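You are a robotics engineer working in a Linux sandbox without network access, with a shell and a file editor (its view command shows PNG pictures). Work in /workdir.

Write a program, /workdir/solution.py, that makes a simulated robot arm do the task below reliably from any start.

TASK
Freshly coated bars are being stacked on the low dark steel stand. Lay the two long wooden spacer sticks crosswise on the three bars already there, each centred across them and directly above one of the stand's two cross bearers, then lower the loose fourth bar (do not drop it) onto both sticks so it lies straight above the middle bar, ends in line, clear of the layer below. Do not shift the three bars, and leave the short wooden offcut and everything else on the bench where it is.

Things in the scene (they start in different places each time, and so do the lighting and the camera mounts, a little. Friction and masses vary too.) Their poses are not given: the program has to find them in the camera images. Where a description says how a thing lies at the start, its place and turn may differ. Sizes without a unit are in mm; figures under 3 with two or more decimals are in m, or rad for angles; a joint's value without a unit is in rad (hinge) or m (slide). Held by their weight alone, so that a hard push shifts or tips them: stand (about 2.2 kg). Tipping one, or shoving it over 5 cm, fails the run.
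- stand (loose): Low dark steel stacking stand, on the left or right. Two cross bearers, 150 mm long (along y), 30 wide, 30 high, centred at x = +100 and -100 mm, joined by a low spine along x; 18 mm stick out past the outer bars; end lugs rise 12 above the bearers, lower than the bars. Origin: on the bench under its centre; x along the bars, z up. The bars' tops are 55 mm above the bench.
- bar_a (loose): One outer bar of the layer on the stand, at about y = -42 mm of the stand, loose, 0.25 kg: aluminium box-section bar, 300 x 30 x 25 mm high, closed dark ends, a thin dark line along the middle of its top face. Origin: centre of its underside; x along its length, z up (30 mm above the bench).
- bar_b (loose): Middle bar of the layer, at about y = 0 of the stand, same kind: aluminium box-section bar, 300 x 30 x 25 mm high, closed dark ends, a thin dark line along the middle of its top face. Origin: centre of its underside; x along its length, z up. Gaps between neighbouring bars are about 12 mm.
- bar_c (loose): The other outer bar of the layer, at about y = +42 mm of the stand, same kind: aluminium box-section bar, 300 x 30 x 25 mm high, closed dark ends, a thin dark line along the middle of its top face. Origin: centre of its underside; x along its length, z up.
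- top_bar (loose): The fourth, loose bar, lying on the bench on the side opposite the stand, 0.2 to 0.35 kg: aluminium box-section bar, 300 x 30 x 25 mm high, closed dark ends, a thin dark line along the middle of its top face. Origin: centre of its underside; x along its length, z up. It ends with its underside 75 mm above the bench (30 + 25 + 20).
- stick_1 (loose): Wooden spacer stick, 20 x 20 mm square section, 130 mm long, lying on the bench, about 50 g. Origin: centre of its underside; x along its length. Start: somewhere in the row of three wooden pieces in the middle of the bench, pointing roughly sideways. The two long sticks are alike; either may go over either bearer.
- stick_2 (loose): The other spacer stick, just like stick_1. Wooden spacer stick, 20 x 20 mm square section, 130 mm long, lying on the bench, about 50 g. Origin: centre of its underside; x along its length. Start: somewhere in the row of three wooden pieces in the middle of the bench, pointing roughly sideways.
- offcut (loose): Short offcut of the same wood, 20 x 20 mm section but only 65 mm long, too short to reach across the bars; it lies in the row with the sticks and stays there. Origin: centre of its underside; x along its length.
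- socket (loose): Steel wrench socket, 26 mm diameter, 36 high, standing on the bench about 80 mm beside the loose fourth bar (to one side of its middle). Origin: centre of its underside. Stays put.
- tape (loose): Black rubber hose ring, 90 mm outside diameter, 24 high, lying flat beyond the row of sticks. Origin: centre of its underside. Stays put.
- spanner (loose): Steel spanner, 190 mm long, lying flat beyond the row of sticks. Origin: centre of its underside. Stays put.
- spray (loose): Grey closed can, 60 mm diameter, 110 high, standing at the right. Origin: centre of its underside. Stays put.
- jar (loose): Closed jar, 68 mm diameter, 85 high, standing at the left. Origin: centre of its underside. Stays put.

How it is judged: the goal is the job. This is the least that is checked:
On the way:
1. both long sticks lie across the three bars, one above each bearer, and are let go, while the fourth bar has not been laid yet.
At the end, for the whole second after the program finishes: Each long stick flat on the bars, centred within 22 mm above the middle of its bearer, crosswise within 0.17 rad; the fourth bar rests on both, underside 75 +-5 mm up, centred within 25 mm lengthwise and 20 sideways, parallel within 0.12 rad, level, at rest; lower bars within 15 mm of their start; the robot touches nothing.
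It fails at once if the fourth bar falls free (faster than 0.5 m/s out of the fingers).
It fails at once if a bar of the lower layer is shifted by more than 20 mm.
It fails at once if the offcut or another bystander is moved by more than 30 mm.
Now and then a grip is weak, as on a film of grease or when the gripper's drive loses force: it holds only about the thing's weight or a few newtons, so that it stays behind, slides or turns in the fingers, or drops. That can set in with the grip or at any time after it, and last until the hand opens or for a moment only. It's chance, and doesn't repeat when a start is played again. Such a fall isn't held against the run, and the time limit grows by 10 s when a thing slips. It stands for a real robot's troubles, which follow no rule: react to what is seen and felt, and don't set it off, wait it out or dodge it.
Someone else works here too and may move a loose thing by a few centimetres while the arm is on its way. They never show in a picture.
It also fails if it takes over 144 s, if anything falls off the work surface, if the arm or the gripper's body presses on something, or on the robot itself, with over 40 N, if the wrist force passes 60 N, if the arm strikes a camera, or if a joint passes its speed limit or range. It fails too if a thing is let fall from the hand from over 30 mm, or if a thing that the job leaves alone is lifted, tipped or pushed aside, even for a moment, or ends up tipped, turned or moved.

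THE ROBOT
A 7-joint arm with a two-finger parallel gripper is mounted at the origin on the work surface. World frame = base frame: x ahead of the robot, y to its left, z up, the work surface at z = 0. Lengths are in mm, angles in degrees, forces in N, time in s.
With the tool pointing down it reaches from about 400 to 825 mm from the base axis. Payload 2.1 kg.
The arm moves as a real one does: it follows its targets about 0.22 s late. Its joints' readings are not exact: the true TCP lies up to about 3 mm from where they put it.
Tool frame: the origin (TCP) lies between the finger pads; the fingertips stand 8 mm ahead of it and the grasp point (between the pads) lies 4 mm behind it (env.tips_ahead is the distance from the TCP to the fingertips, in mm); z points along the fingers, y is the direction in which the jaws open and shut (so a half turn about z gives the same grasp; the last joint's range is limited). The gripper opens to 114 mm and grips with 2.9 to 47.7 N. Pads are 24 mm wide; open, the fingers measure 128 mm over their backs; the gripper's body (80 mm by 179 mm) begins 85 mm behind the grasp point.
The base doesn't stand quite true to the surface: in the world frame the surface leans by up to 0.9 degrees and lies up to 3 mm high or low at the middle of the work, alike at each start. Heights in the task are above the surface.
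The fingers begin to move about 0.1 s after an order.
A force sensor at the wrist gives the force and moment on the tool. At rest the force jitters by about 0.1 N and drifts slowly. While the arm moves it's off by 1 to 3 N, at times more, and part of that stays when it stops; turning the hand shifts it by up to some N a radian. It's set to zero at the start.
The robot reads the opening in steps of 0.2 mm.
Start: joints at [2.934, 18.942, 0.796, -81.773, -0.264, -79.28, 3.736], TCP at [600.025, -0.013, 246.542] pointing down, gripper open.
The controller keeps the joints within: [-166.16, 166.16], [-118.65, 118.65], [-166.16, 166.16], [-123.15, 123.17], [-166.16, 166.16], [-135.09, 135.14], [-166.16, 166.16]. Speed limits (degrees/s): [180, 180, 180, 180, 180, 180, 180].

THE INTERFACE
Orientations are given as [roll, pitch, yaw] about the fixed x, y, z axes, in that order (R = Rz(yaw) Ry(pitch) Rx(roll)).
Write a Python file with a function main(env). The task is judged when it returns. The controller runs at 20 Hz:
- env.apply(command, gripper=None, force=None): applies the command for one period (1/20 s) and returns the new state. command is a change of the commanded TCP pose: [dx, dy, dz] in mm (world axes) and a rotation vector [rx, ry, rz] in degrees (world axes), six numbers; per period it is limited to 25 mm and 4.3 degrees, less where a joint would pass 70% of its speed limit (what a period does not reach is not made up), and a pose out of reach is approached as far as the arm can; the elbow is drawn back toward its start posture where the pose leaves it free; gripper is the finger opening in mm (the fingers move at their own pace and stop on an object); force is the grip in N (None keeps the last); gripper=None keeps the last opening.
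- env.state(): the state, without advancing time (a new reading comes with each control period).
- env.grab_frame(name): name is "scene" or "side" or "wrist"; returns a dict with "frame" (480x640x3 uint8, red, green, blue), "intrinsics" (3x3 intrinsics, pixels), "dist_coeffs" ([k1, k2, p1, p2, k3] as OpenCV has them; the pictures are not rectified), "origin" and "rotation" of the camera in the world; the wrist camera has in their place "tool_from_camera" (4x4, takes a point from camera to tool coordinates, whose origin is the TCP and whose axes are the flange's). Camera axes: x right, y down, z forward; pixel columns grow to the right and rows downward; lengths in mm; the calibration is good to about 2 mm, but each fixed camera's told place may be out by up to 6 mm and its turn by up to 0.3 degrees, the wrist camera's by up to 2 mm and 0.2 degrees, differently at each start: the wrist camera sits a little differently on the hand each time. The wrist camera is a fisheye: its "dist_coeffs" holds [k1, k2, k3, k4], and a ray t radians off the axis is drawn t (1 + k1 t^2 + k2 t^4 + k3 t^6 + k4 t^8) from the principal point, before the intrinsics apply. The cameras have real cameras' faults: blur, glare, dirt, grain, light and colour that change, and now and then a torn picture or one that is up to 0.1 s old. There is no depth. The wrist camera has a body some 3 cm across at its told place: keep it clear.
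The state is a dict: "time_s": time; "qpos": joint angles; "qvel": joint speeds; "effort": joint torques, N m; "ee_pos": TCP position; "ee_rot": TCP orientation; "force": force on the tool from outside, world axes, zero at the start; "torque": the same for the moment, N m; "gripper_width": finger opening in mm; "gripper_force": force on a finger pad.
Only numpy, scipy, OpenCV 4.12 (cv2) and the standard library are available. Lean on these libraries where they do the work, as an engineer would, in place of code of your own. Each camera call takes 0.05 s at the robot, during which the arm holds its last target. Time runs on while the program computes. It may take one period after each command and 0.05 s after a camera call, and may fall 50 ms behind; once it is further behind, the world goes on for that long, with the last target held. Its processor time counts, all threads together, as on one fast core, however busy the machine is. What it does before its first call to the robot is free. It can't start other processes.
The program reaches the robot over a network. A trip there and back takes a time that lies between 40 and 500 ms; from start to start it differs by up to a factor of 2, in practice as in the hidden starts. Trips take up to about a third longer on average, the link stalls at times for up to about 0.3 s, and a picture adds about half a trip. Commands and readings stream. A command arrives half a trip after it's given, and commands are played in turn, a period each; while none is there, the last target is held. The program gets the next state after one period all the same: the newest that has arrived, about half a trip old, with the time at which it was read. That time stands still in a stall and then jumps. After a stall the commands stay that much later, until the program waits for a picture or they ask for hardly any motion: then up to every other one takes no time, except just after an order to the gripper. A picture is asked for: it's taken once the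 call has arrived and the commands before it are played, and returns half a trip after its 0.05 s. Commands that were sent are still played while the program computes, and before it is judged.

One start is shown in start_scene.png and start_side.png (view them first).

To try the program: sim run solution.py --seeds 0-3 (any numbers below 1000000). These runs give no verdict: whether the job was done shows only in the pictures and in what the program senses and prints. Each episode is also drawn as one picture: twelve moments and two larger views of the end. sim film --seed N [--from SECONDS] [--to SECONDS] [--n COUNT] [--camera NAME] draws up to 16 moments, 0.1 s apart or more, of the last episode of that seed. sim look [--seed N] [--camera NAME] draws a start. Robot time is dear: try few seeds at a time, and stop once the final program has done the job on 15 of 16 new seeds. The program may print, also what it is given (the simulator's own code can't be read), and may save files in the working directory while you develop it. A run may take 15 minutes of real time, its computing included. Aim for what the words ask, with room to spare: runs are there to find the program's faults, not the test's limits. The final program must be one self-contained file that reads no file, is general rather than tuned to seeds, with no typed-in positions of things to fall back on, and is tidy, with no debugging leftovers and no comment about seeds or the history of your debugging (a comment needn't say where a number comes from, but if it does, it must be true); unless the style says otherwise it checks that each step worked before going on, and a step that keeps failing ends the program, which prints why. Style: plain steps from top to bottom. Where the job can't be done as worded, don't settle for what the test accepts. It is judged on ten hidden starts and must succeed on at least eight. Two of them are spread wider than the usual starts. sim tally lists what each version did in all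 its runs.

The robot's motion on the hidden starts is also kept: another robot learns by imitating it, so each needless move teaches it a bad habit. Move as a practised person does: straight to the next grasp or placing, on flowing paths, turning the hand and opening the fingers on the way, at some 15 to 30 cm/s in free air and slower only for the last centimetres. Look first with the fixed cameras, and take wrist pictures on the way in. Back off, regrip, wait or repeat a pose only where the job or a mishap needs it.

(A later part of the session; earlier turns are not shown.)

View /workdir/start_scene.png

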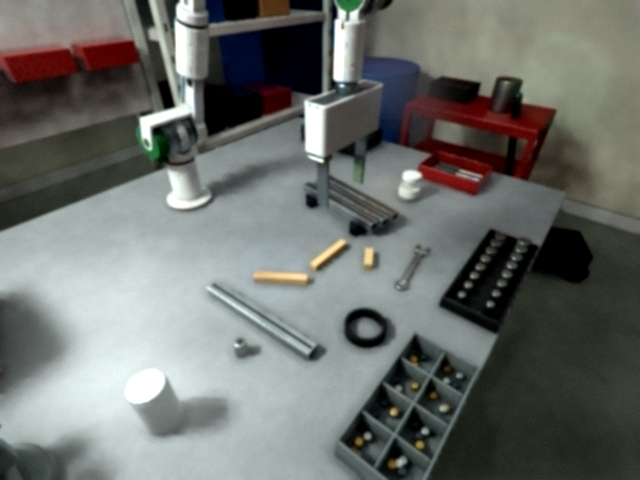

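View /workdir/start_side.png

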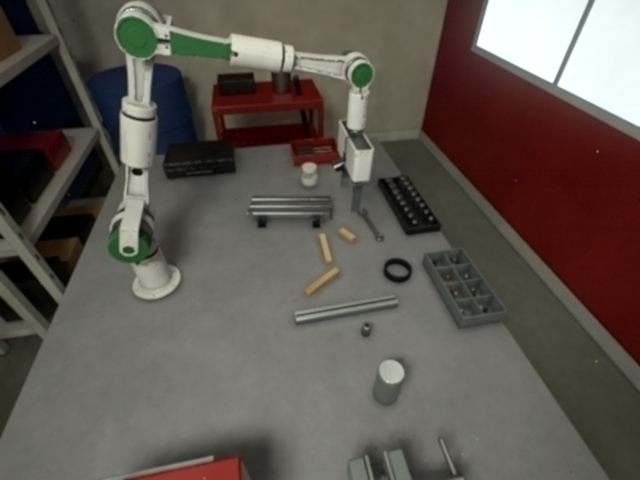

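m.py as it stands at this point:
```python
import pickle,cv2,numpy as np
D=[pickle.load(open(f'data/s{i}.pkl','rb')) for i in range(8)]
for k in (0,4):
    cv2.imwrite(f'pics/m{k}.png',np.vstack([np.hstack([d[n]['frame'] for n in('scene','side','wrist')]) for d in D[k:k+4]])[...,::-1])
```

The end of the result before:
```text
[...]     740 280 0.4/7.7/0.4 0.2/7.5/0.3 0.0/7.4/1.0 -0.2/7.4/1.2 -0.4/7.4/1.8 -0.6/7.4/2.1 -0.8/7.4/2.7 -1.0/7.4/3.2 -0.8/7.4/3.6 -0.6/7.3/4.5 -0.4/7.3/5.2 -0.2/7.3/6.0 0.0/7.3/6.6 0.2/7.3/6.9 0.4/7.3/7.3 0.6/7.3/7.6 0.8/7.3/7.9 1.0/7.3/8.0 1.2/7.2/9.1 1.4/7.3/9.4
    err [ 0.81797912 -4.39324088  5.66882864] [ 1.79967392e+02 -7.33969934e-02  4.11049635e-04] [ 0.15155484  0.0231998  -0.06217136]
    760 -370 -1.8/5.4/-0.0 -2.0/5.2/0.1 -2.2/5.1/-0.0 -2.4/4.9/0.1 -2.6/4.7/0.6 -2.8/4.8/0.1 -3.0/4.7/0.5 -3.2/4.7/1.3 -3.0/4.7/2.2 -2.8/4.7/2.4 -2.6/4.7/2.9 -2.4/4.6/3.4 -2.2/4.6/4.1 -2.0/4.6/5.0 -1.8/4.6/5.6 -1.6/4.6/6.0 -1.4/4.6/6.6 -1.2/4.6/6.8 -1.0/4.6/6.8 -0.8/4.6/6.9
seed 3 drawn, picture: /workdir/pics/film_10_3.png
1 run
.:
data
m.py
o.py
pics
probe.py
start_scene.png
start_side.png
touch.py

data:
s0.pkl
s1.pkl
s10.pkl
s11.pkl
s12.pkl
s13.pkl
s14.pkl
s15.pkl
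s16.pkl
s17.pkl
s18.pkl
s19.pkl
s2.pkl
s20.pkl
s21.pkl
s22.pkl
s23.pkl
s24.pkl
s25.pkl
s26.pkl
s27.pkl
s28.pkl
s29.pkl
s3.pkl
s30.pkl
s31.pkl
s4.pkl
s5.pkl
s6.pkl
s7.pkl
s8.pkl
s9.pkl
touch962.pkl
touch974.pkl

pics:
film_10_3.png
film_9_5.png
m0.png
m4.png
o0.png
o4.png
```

```bash
cd /workdir; python3 -c "
import pickle,numpy as np
np.set_printoptions(precision=2,suppress=True,linewidth=200)
for f in ('962',):
  L=pickle.load(open('data/touch%s.pkl'%f,'rb'));off=np.array([.45,-4.185,4.64])
  for i,(c,s) in enumerate(L[:62]): print(i,round((i+1)*.05,2),s['time_s'],c+off,s['ee_pos'],s['ee_rot'],s['force'],round(s['gripper_width'],1),round(s['gripper_force'],1))
"
cat > m.py <<'E'
import pickle,cv2,numpy as np
for k in (8,20):
    D=[pickle.load(open(f'data/s{i}.pkl','rb')) for i in range(k,k+12)]
    T=[np.hstack([d['scene']['frame'][140:460,120:460],d['side']['frame'][120:440,190:490],cv2.resize(d['wrist']['frame'],(427,320),interpolation=cv2.INTER_AREA)]) for d in D]
    cv2.imwrite(f'pics/m{k}.png',np.vstack([np.hstack(T[i:i+2]) for i in range(0,12,2)])[...,::-1])
E
python3 m.py
```

View /workdir/pics/m8.png

View /workdir/pics/m20.png

```text
0 0.05 0.6083 [599.9   -0.13 246.47] [599.57   4.17 241.87] [-179.7     0.3     0.15] [ 0.11  0.   -0.08] 113.6 0.0
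1 0.1 0.6583 [599.16  -0.9  246.01] [599.57   4.19 241.89] [-179.69    0.3     0.15] [ 0.24 -0.02 -0.03] 113.6 0.0
2 0.15 0.7 [597.32  -2.8  244.88] [599.56   4.17 241.87] [-179.7     0.3     0.15] [-0.14  0.03 -0.11] 113.6 0.0
3 0.2 0.7083 [594.06  -6.15 242.88] [599.57   4.17 241.88] [-179.7     0.3     0.15] [ 0.02  0.1  -0.09] 113.6 0.0
4 0.25 0.7583 [589.23 -11.13 239.91] [599.58   4.19 241.89] [-179.69    0.3     0.15] [-0.06 -0.17 -0.02] 113.6 0.0
5 0.3 0.8083 [582.77 -17.79 235.94] [599.57   4.18 241.87] [-179.69    0.3     0.15] [-0.09  0.13 -0.26] 113.6 0.0
6 0.35 0.925 [574.76 -26.05 231.02] [599.57   4.19 241.88] [-179.7     0.3     0.15] [-0.01 -0.26 -0.03] 113.6 0.0
7 0.4 0.975 [565.35 -35.75 225.24] [599.57   4.18 241.88] [-179.7     0.3     0.15] [ 0.11  0.01 -0.1 ] 113.6 0.0
8 0.45 1.0083 [554.77 -46.65 218.74] [599.57   4.18 241.89] [-179.7     0.3     0.15] [ 0.07  0.01 -0.08] 113.6 0.0
9 0.5 1.0583 [543.32 -58.46 211.7 ] [599.57   4.17 241.88] [-179.7     0.3     0.15] [-0.07 -0.06 -0.2 ] 113.6 0.0
10 0.55 1.1083 [531.32 -70.82 204.33] [599.57   4.18 241.89] [-179.69    0.3     0.15] [-0.06 -0.3  -0.14] 113.6 0.0
11 0.6 1.1583 [519.15 -83.37 196.85] [599.57   4.19 241.88] [-179.69    0.3     0.15] [ 0.01 -0.04 -0.28] 113.6 0.0
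12 0.65 1.2083 [507.15 -95.74 189.48] [599.57   4.18 241.88] [-179.7     0.3     0.15] [ 0.15 -0.25 -0.13] 112.1 0.0
13 0.7 1.2583 [ 495.7  -107.54  182.44] [599.57   4.18 241.88] [-179.7     0.3     0.15] [ 0.11 -0.   -0.18] 107.2 0.0
14 0.75 1.325 [ 485.12 -118.45  175.94] [599.32   3.62 241.79] [-179.73    0.26    0.25] [ 0.18  0.61 -0.13] 98.9 0.0
15 0.8 1.375 [ 475.71 -128.15  170.16] [597.98   1.86 241.37] [-179.76    0.22    0.28] [ 0.75 -0.01 -0.11] 92.4 0.0
16 0.85 1.4083 [ 467.7  -136.41  165.24] [596.49  -0.13 240.82] [-179.8     0.18    0.28] [ 1.03 -0.39 -0.03] 87.8 0.0
17 0.9 1.4583 [ 461.24 -143.06  161.27] [593.21  -4.37 239.41] [-179.87    0.13    0.26] [1.02 0.04 0.26] 81.2 0.0
18 0.95 1.5083 [ 456.41 -148.04  158.3 ] [588.64  -9.97 237.16] [-179.93    0.09    0.24] [ 0.39 -0.18  0.54] 74.5 0.0
19 1.0 1.5417 [ 453.15 -151.4   156.3 ] [584.9  -14.24 235.08] [-179.94    0.07    0.21] [ 0.9  -0.13 -0.22] 70.0 0.0
20 1.05 1.5917 [ 451.31 -153.3   155.17] [578.21 -21.53 231.12] [-179.94    0.05    0.18] [0.68 0.99 0.2 ] 63.1 0.0
21 1.1 1.6417 [ 450.57 -154.07  154.71] [570.26 -30.12 226.29] [-179.95    0.04    0.16] [ 0.79  1.14 -0.37] 56.4 0.0
22 1.15 1.7083 [ 450.45 -154.19  154.64] [557.96 -43.49 218.79] [-179.97    0.04    0.12] [ 0.07 -0.2  -0.08] 47.4 0.0
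23 1.2 1.7583 [ 450.45 -154.19  154.11] [547.68 -54.64 212.53] [-179.99    0.04    0.09] [-0.55 -0.71  0.91] 40.6 0.0
24 1.25 1.8083 [ 450.45 -154.19  150.9 ] [536.8 -66.4 205.9] [180.     0.04   0.07] [-0.04 -0.52  0.02] 33.9 0.0
25 1.3 1.85 [ 450.45 -154.19  143.6 ] [527.46 -76.41 200.23] [179.99   0.04   0.07] [ 0.98 -0.34 -0.84] 28.2 0.0
26 1.35 1.9 [ 450.45 -154.19  131.92] [516.2  -88.35 193.41] [179.98   0.05   0.08] [ 0.32 -0.19 -0.11] 21.5 0.0
27 1.4 1.95 [ 450.45 -154.19  116.49] [505.18 -99.98 186.75] [179.98   0.06   0.11] [-0.36 -0.3   0.26] 14.9 0.0
28 1.45 1.9833 [ 450.45 -154.19   98.55] [ 498.08 -107.55  182.52] [179.98   0.06   0.12] [-0.15 -0.47  0.66] 10.4 0.0
29 1.5 2.05 [ 450.45 -154.19   79.73] [ 484.64 -122.25  174.75] [179.95   0.09   0.08] [ 1.05 -1.01  0.33] 2.8 0.0
30 1.55 2.1 [ 450.45 -154.19   61.79] [ 475.38 -131.45  169.79] [179.95   0.16  -0.08] [ 0.65 -1.08  0.46] 1.0 0.0
31 1.6 2.1667 [ 450.45 -154.19   46.36] [ 464.19 -141.02  164.34] [-179.99    0.42   -0.19] [ 0.   -0.27  0.02] 0.5 0.0
32 1.65 2.2167 [ 450.45 -154.19   34.68] [ 458.36 -146.64  161.18] [-180.      0.45   -0.32] [-0.27 -0.41 -0.41] 0.5 0.0
33 1.7 2.25 [ 450.45 -154.19   27.38] [ 456.11 -149.19  159.63] [179.99   0.37  -0.32] [-0.88 -0.82 -0.11] 0.5 0.0
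34 1.75 2.2917 [ 450.45 -154.19   24.17] [ 454.09 -150.89  158.1 ] [-179.98    0.3    -0.26] [-0.13 -0.3   0.19] 0.5 0.0
35 1.8 2.3417 [ 450.45 -154.19   23.64] [ 452.83 -151.79  156.76] [-179.97    0.22   -0.11] [-0.3  -0.36  0.14] 0.5 0.0
36 1.85 2.3917 [ 450.45 -154.19   23.64] [ 452.69 -151.29  155.42] [-179.95    0.14    0.13] [-0.62 -0.96  0.37] 0.5 0.0
37 1.9 2.4417 [ 450.45 -154.19   23.64] [ 453.64 -150.31  153.49] [-179.98   -0.12    0.3 ] [-0.13 -0.62 -0.04] 0.5 0.0
38 1.95 2.4917 [ 450.45 -154.19   23.64] [ 454.39 -151.03  150.48] [179.95  -0.41   0.35] [ 0.21 -0.74  1.  ] 0.5 0.0
39 2.0 2.5333 [ 450.45 -154.19   23.64] [ 454.6  -152.42  145.4 ] [179.9   -0.56   0.28] [ 0.13 -0.67  1.03] 0.5 0.0
40 2.05 2.5833 [ 450.45 -154.19   23.64] [ 454.35 -153.34  136.38] [179.88  -0.59   0.21] [ 0.65 -0.27  1.5 ] 0.5 0.0
41 2.1 2.6333 [ 450.45 -154.19   23.64] [ 454.22 -153.77  124.49] [179.89  -0.58   0.18] [-0.32  0.45  1.41] 0.5 0.0
42 2.15 2.6833 [ 450.45 -154.19   23.64] [ 454.33 -153.92  110.36] [179.89  -0.56   0.18] [ 0.51 -0.    1.31] 0.5 0.0
43 2.2 2.7333 [ 450.45 -154.19   23.64] [ 454.5  -153.83   94.97] [179.9   -0.54   0.2 ] [0.3  0.34 0.15] 0.5 0.0
44 2.25 2.7833 [ 450.45 -154.19   23.64] [ 454.39 -153.52   79.51] [179.92  -0.49   0.22] [0.88 0.14 0.27] 0.5 0.0
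45 2.3 2.875 [ 450.45 -154.19   23.64] [ 453.59 -153.41   54.96] [179.94  -0.37   0.22] [-0.23 -0.14 -0.76] 0.5 0.0
46 2.35 2.925 [ 450.45 -154.19   23.64] [ 453.09 -153.37   45.14] [179.95  -0.33   0.21] [ 1.18 -0.51 -0.72] 0.5 0.0
47 2.4 2.95 [ 450.45 -154.19   23.64] [ 452.91 -153.36   41.3 ] [179.95  -0.32   0.21] [ 0.67 -0.18 -0.55] 0.5 0.0
48 2.45 3.0 [ 450.45 -154.19   23.64] [ 452.6  -153.39   35.52] [179.95  -0.3    0.19] [ 0.45 -0.93 -0.47] 0.5 0.0
49 2.5 3.05 [ 450.45 -154.19   23.64] [ 452.33 -153.47   31.65] [179.95  -0.27   0.17] [ 0.06 -0.25 -0.82] 0.5 0.0
50 2.55 3.1167 [ 450.45 -154.19   23.64] [ 452.03 -153.67   28.47] [179.95  -0.24   0.14] [-0.16 -0.33 -0.32] 0.5 0.0
51 2.6 3.1667 [ 450.45 -154.19   23.64] [ 451.84 -153.82   27.01] [179.95  -0.22   0.11] [ 0.08 -0.37  0.05] 0.5 0.0
52 2.65 3.2167 [ 450.45 -154.19   23.64] [ 451.65 -153.94   26.03] [179.96  -0.2    0.09] [ 0.54 -0.2   0.09] 0.5 0.0
53 2.7 3.2333 [ 450.45 -154.19   23.64] [ 451.59 -153.98   25.78] [179.96  -0.19   0.08] [ 0.38 -0.26  0.18] 0.5 0.0
54 2.75 3.25 [ 450.45 -154.19   23.64] [ 451.54 -154.01   25.56] [179.96  -0.18   0.07] [ 0.04 -0.09  0.06] 0.5 0.0
55 2.8 3.3 [ 450.45 -154.19   23.64] [ 451.35 -154.09   25.03] [179.96  -0.15   0.06] [-0.07 -0.24  0.39] 0.5 0.0
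56 2.85 3.35 [ 450.45 -154.19   23.44] [ 451.21 -154.15   24.66] [179.97  -0.13   0.04] [ 0.07 -0.17 -0.  ] 0.5 0.0
57 2.9 3.4333 [ 450.45 -154.19   23.24] [ 450.98 -154.19   24.24] [179.98  -0.09   0.03] [-0.1  -0.28 -0.28] 0.5 0.0
58 2.95 3.4833 [ 450.45 -154.19   23.04] [ 450.87 -154.22   24.09] [179.98  -0.08   0.02] [-0.16 -0.22 -0.15] 0.5 0.0
59 3.0 3.5167 [ 450.45 -154.19   22.84] [ 450.81 -154.24   24.  ] [179.98  -0.07   0.02] [ 0.12 -0.07 -0.33] 0.5 0.0
60 3.05 3.5167 [ 450.45 -154.19   22.64] [ 450.81 -154.24   24.  ] [179.98  -0.07   0.02] [ 0.12 -0.07 -0.33] 0.5 0.0
61 3.1 3.5667 [ 450.45 -154.19   22.44] [ 450.73 -154.25   23.9 ] [179.99  -0.05   0.01] [ 0.1  -0.2  -0.27] 0.5 0.0
```

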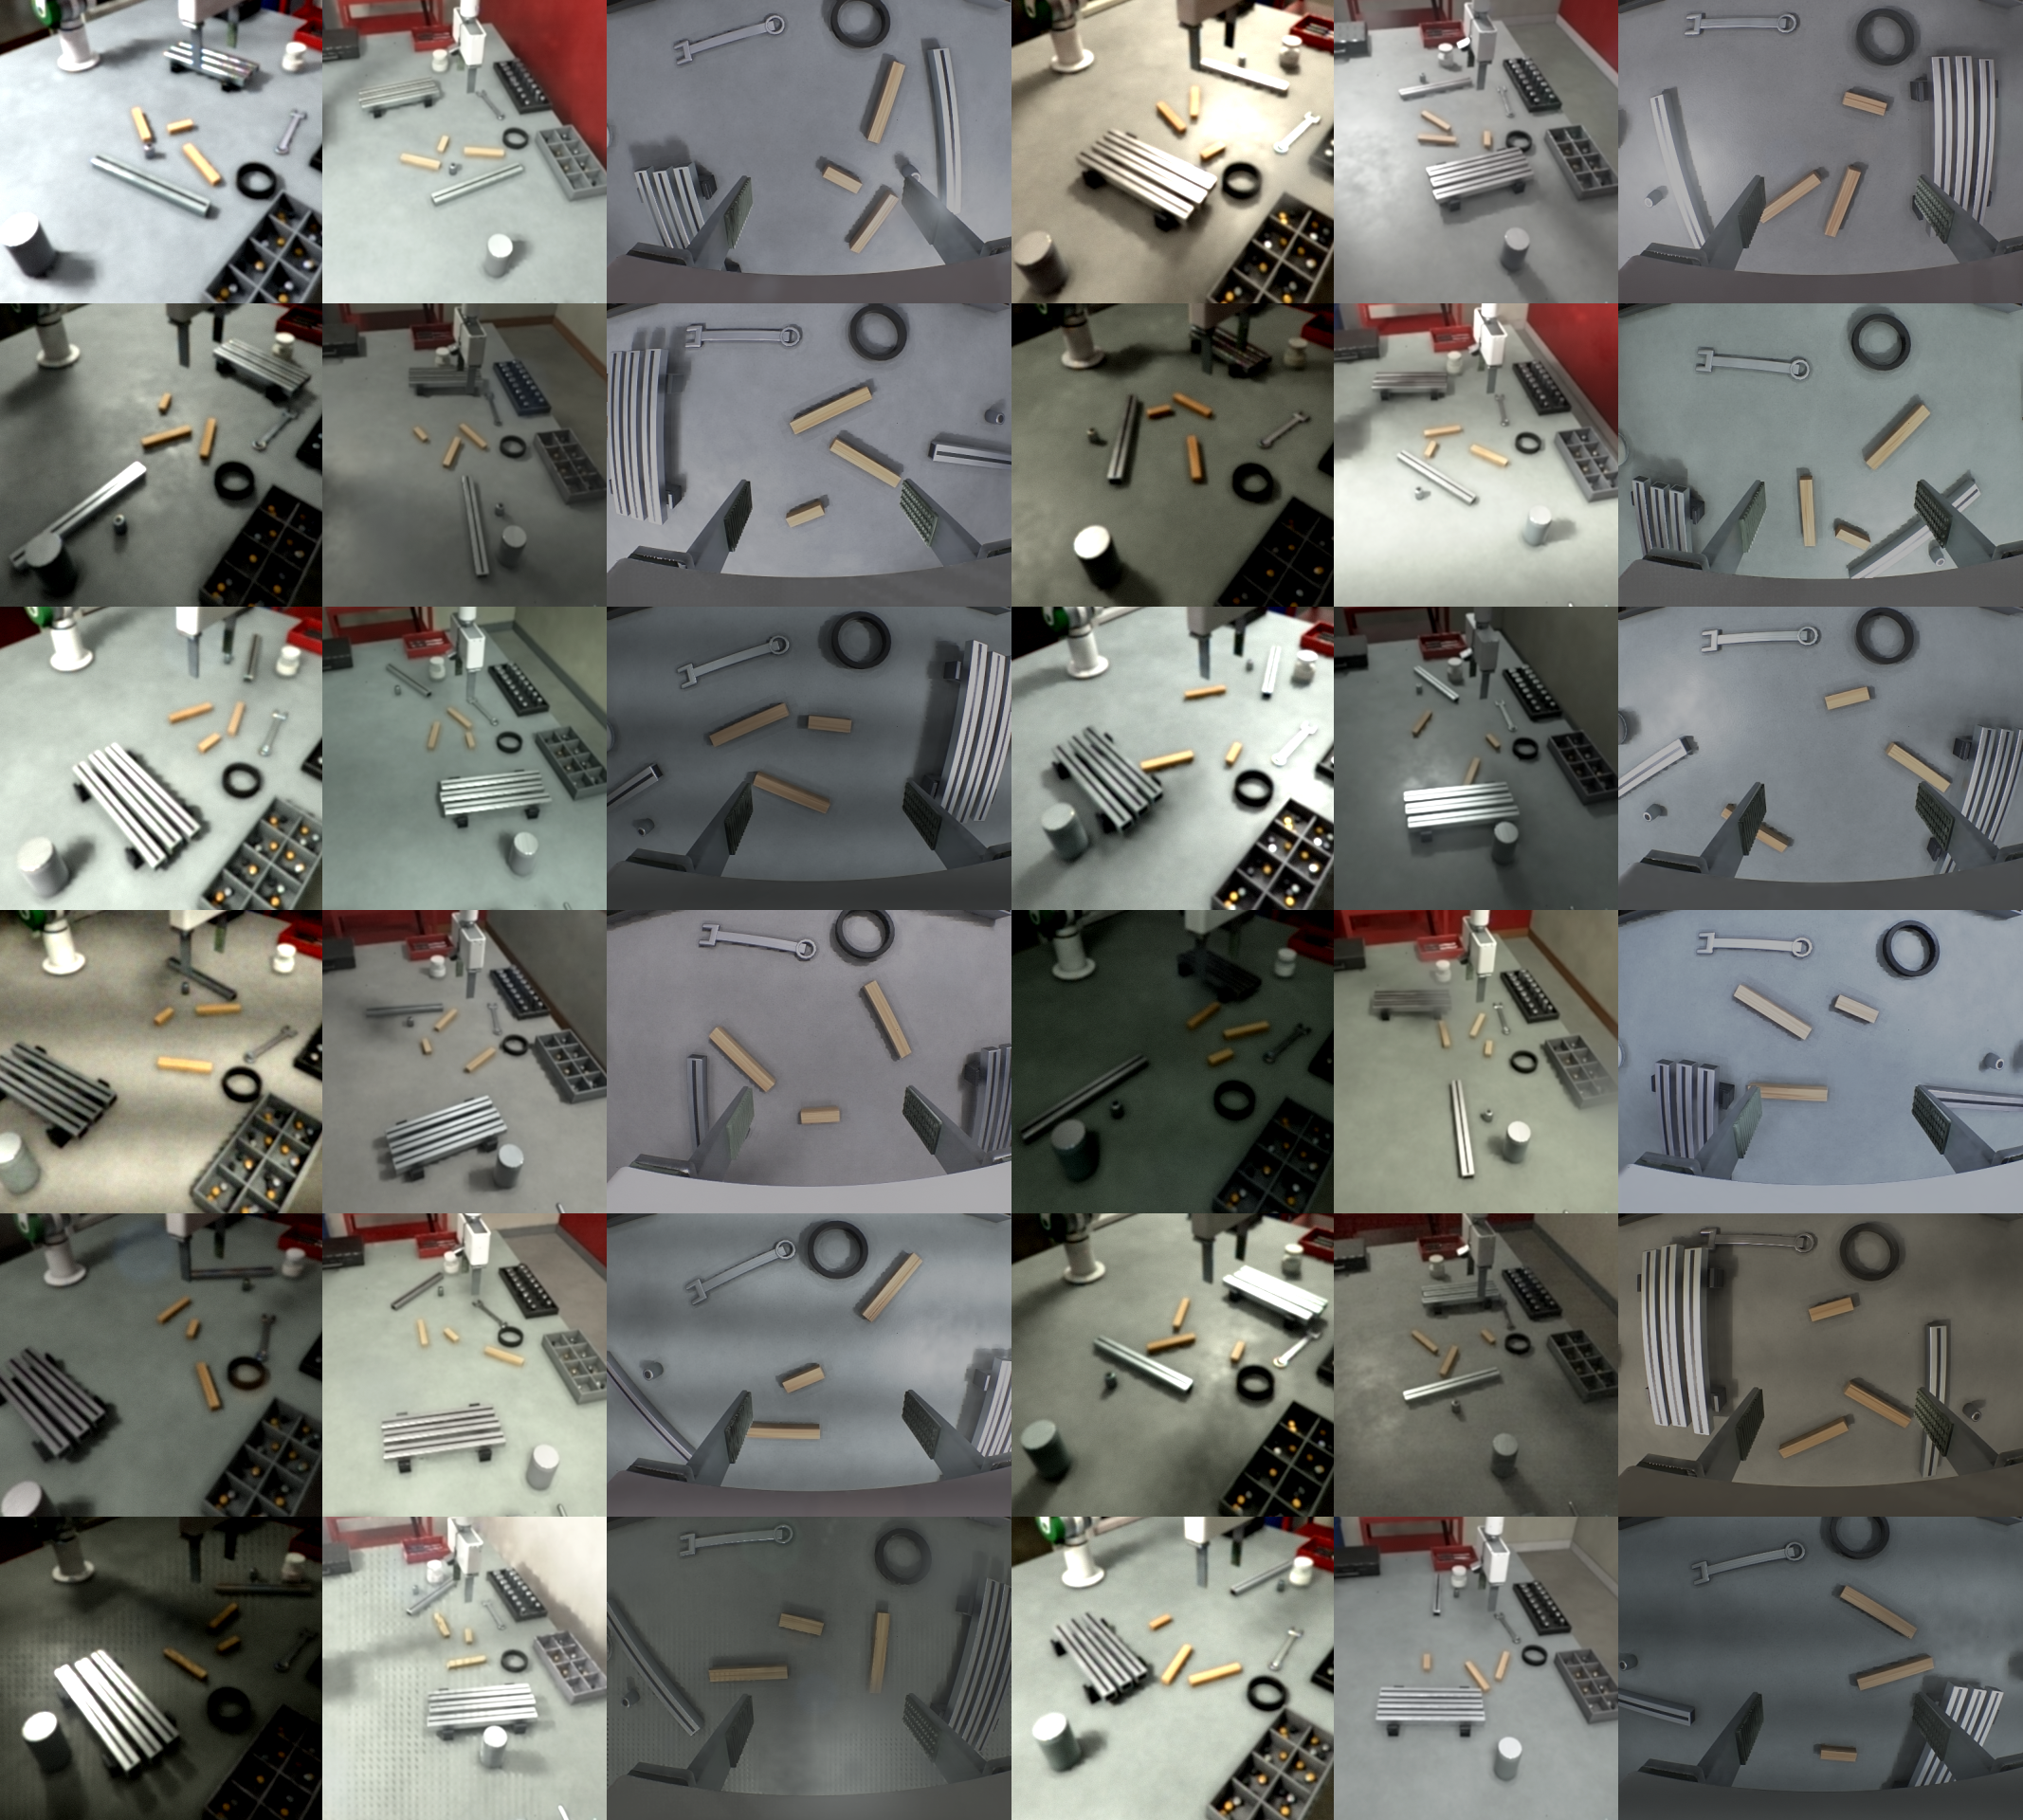

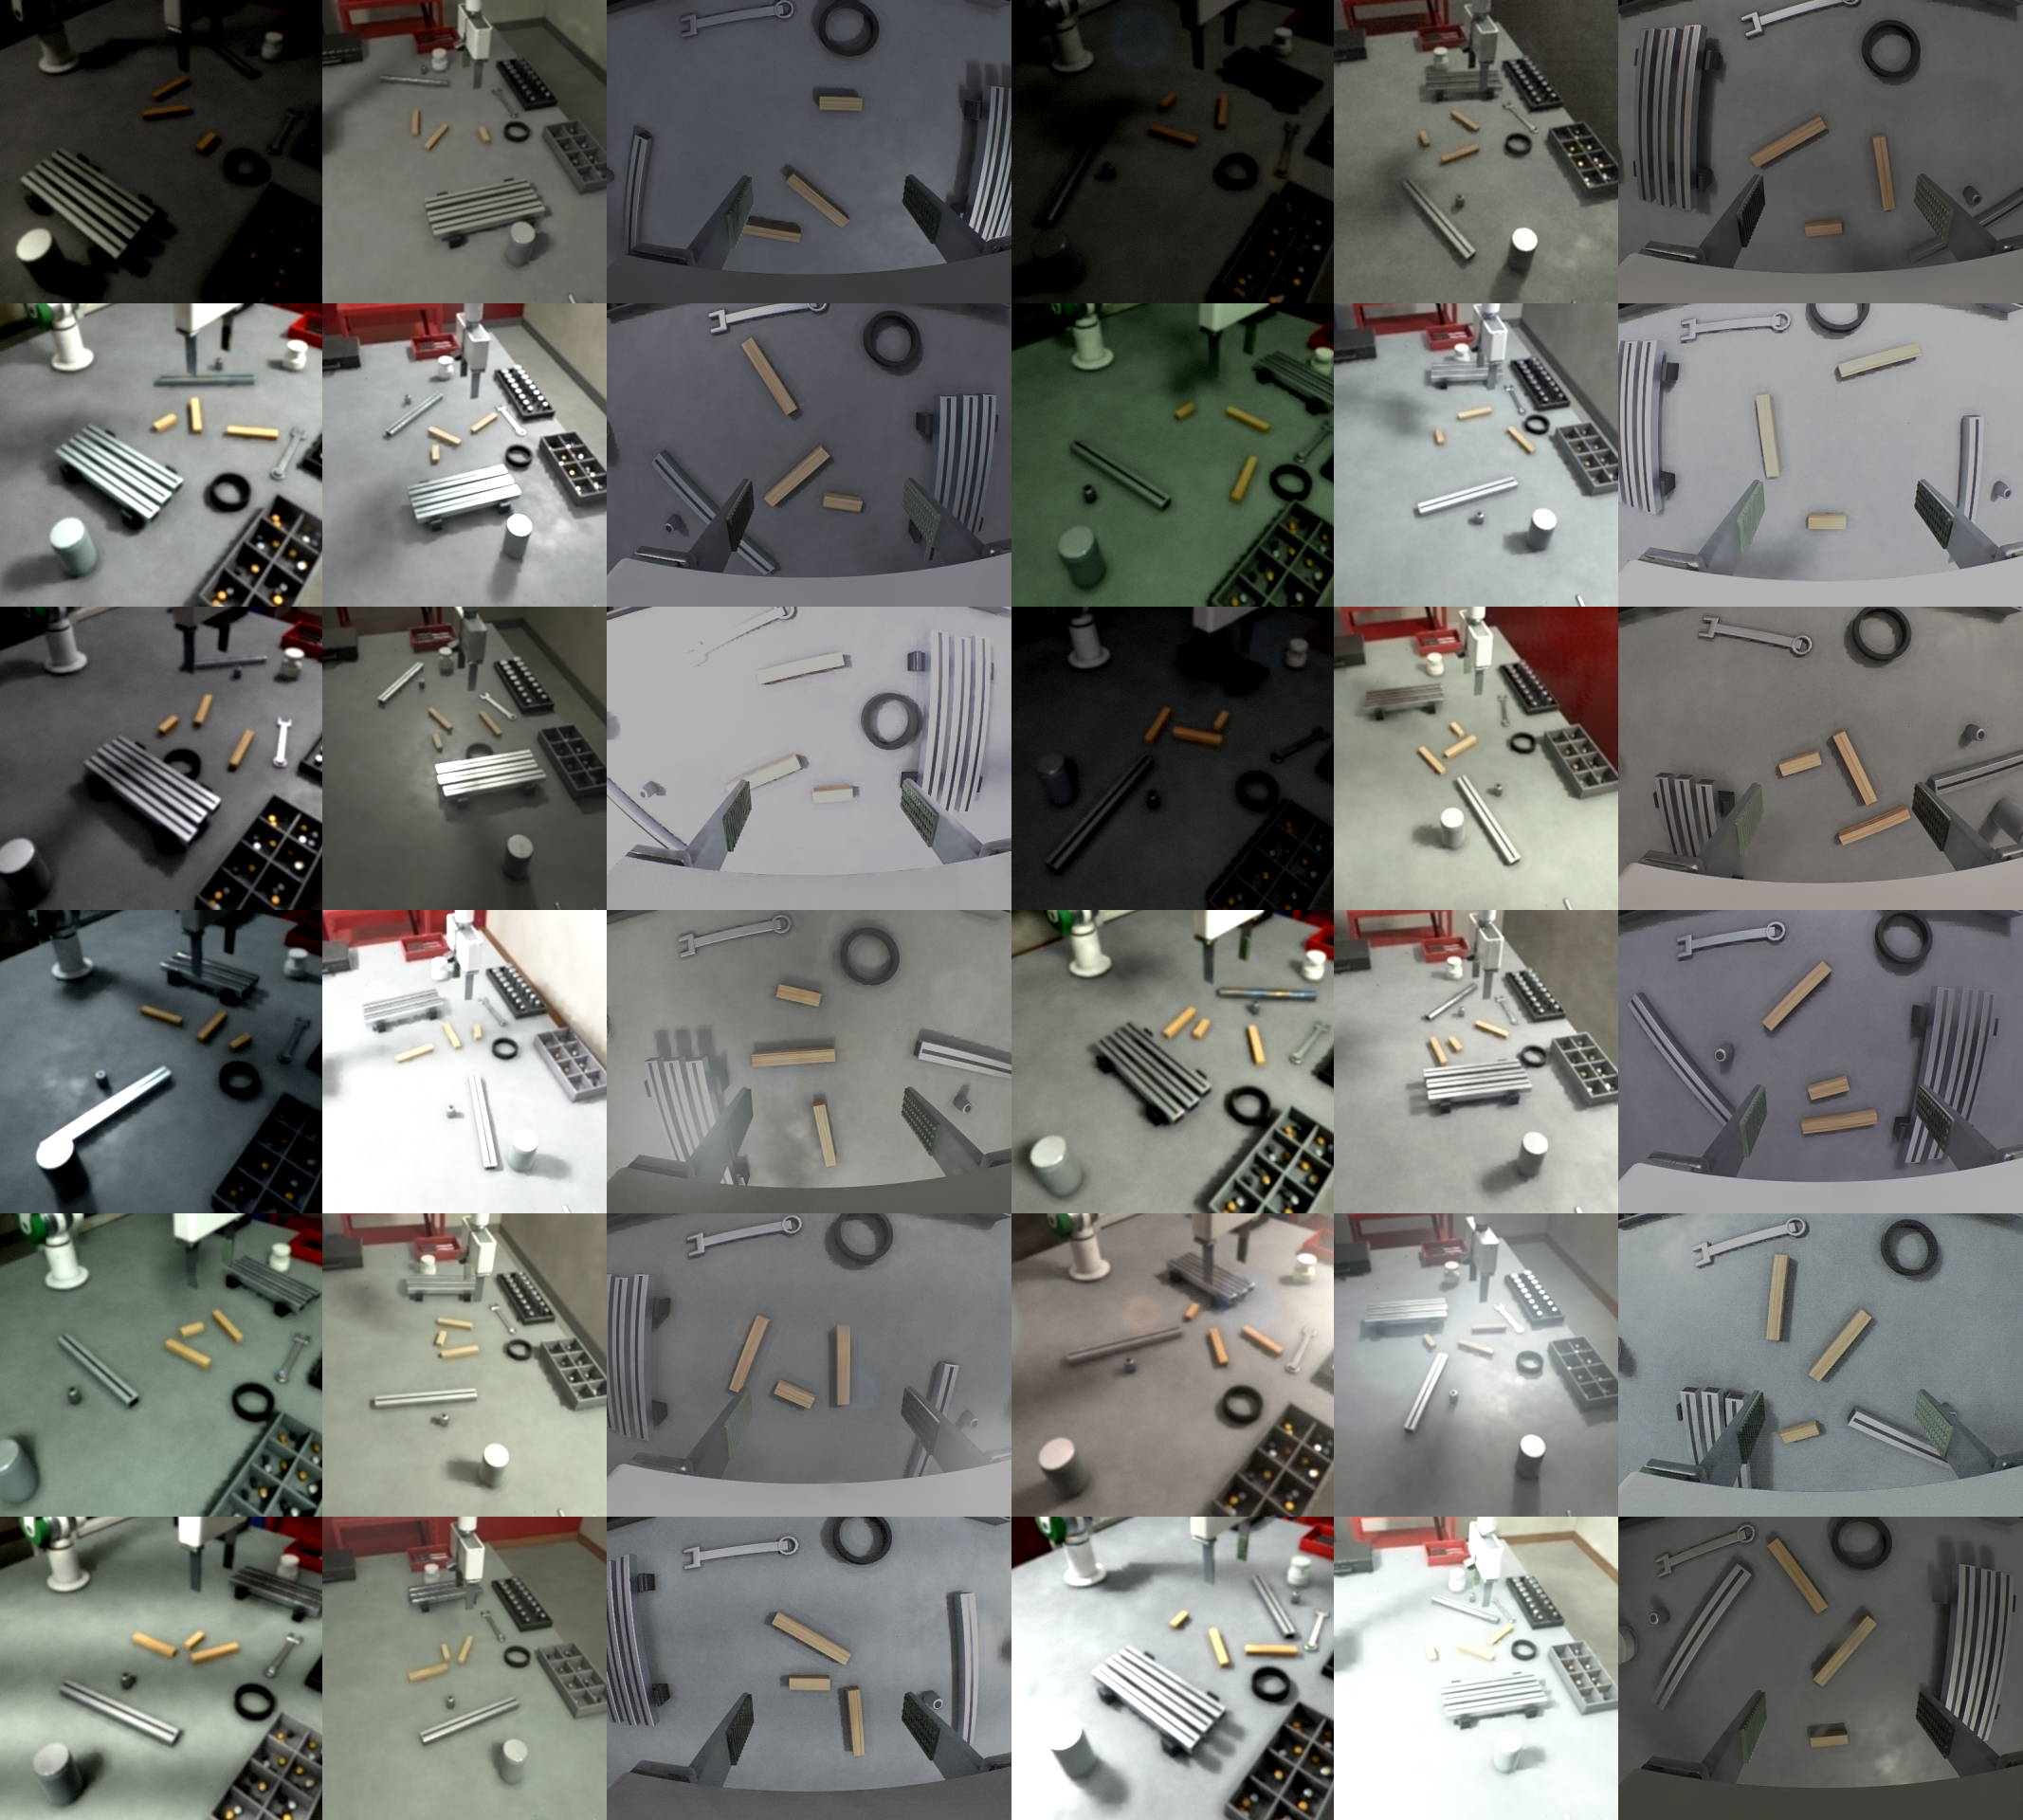

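```bash
cd /workdir; cat > z.py <<'E'
exec(open('o.py').read().split('X,Y=')[0])
r=[]
for i,c,z in((4,(575,185),55),(6,(500,180),55),(9,(600,-220),55),(24,(600,0),20)):
    d=pickle.load(open(f'data/s{i}.pkl','rb'))
    X,Y=np.meshgrid(c[0]+np.arange(200,-200,-.4),c[1]+np.arange(100,-100,-.4),indexing='ij')
    P=np.dstack([X,Y,z-2.5+.0058*(X-600)+.0043*Y])
    r.append(cv2.remap(d['wrist']['frame'],proj(d['wrist'],d['state'],P).astype('f4'),None,cv2.INTER_CUBIC))
cv2.imwrite('pics/z.png',np.hstack(r)[...,::-1])
f=d['wrist']['frame'];print(f[75:125:3,300].tolist(), f[235:290:3,270].tolist())
A=np.array([(450,-150,3.95),(700,-200,5.3),(740,280,7.5),(590,130,6.0),(430,-380,2.7),(430,300,5.7),(760,-370,4.8)])
M=np.c_[np.ones(7),A[:,0]-600,A[:,1]];k=np.linalg.lstsq(M,A[:,2]-8)[0];print(k,M@k-A[:,2]+8)
E
python3 z.py
```

View /workdir/pics/z.png

```text
[[172, 170, 175], [168, 166, 170], [168, 165, 170], [157, 152, 155], [177, 177, 175], [177, 177, 175], [177, 177, 175], [177, 177, 175], [177, 177, 171], [177, 177, 170], [177, 177, 170], [162, 154, 153], [93, 83, 87], [164, 159, 162], [166, 164, 168], [168, 167, 171], [168, 166, 170]] [[170, 169, 173], [166, 165, 169], [152, 149, 155], [147, 138, 136], [165, 154, 138], [177, 177, 168], [177, 177, 173], [177, 177, 173], [177, 177, 172], [177, 177, 171], [177, 176, 165], [177, 177, 169], [138, 132, 131], [147, 142, 149], [164, 162, 168], [169, 168, 173], [168, 166, 170], [168, 167, 171], [173, 173, 176]]
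[-2.53401983  0.00617032  0.00434572] [-0.0614255  -0.08613063  0.0466256  -0.03078007  0.06565354  0.02073992
  0.04531713]
```

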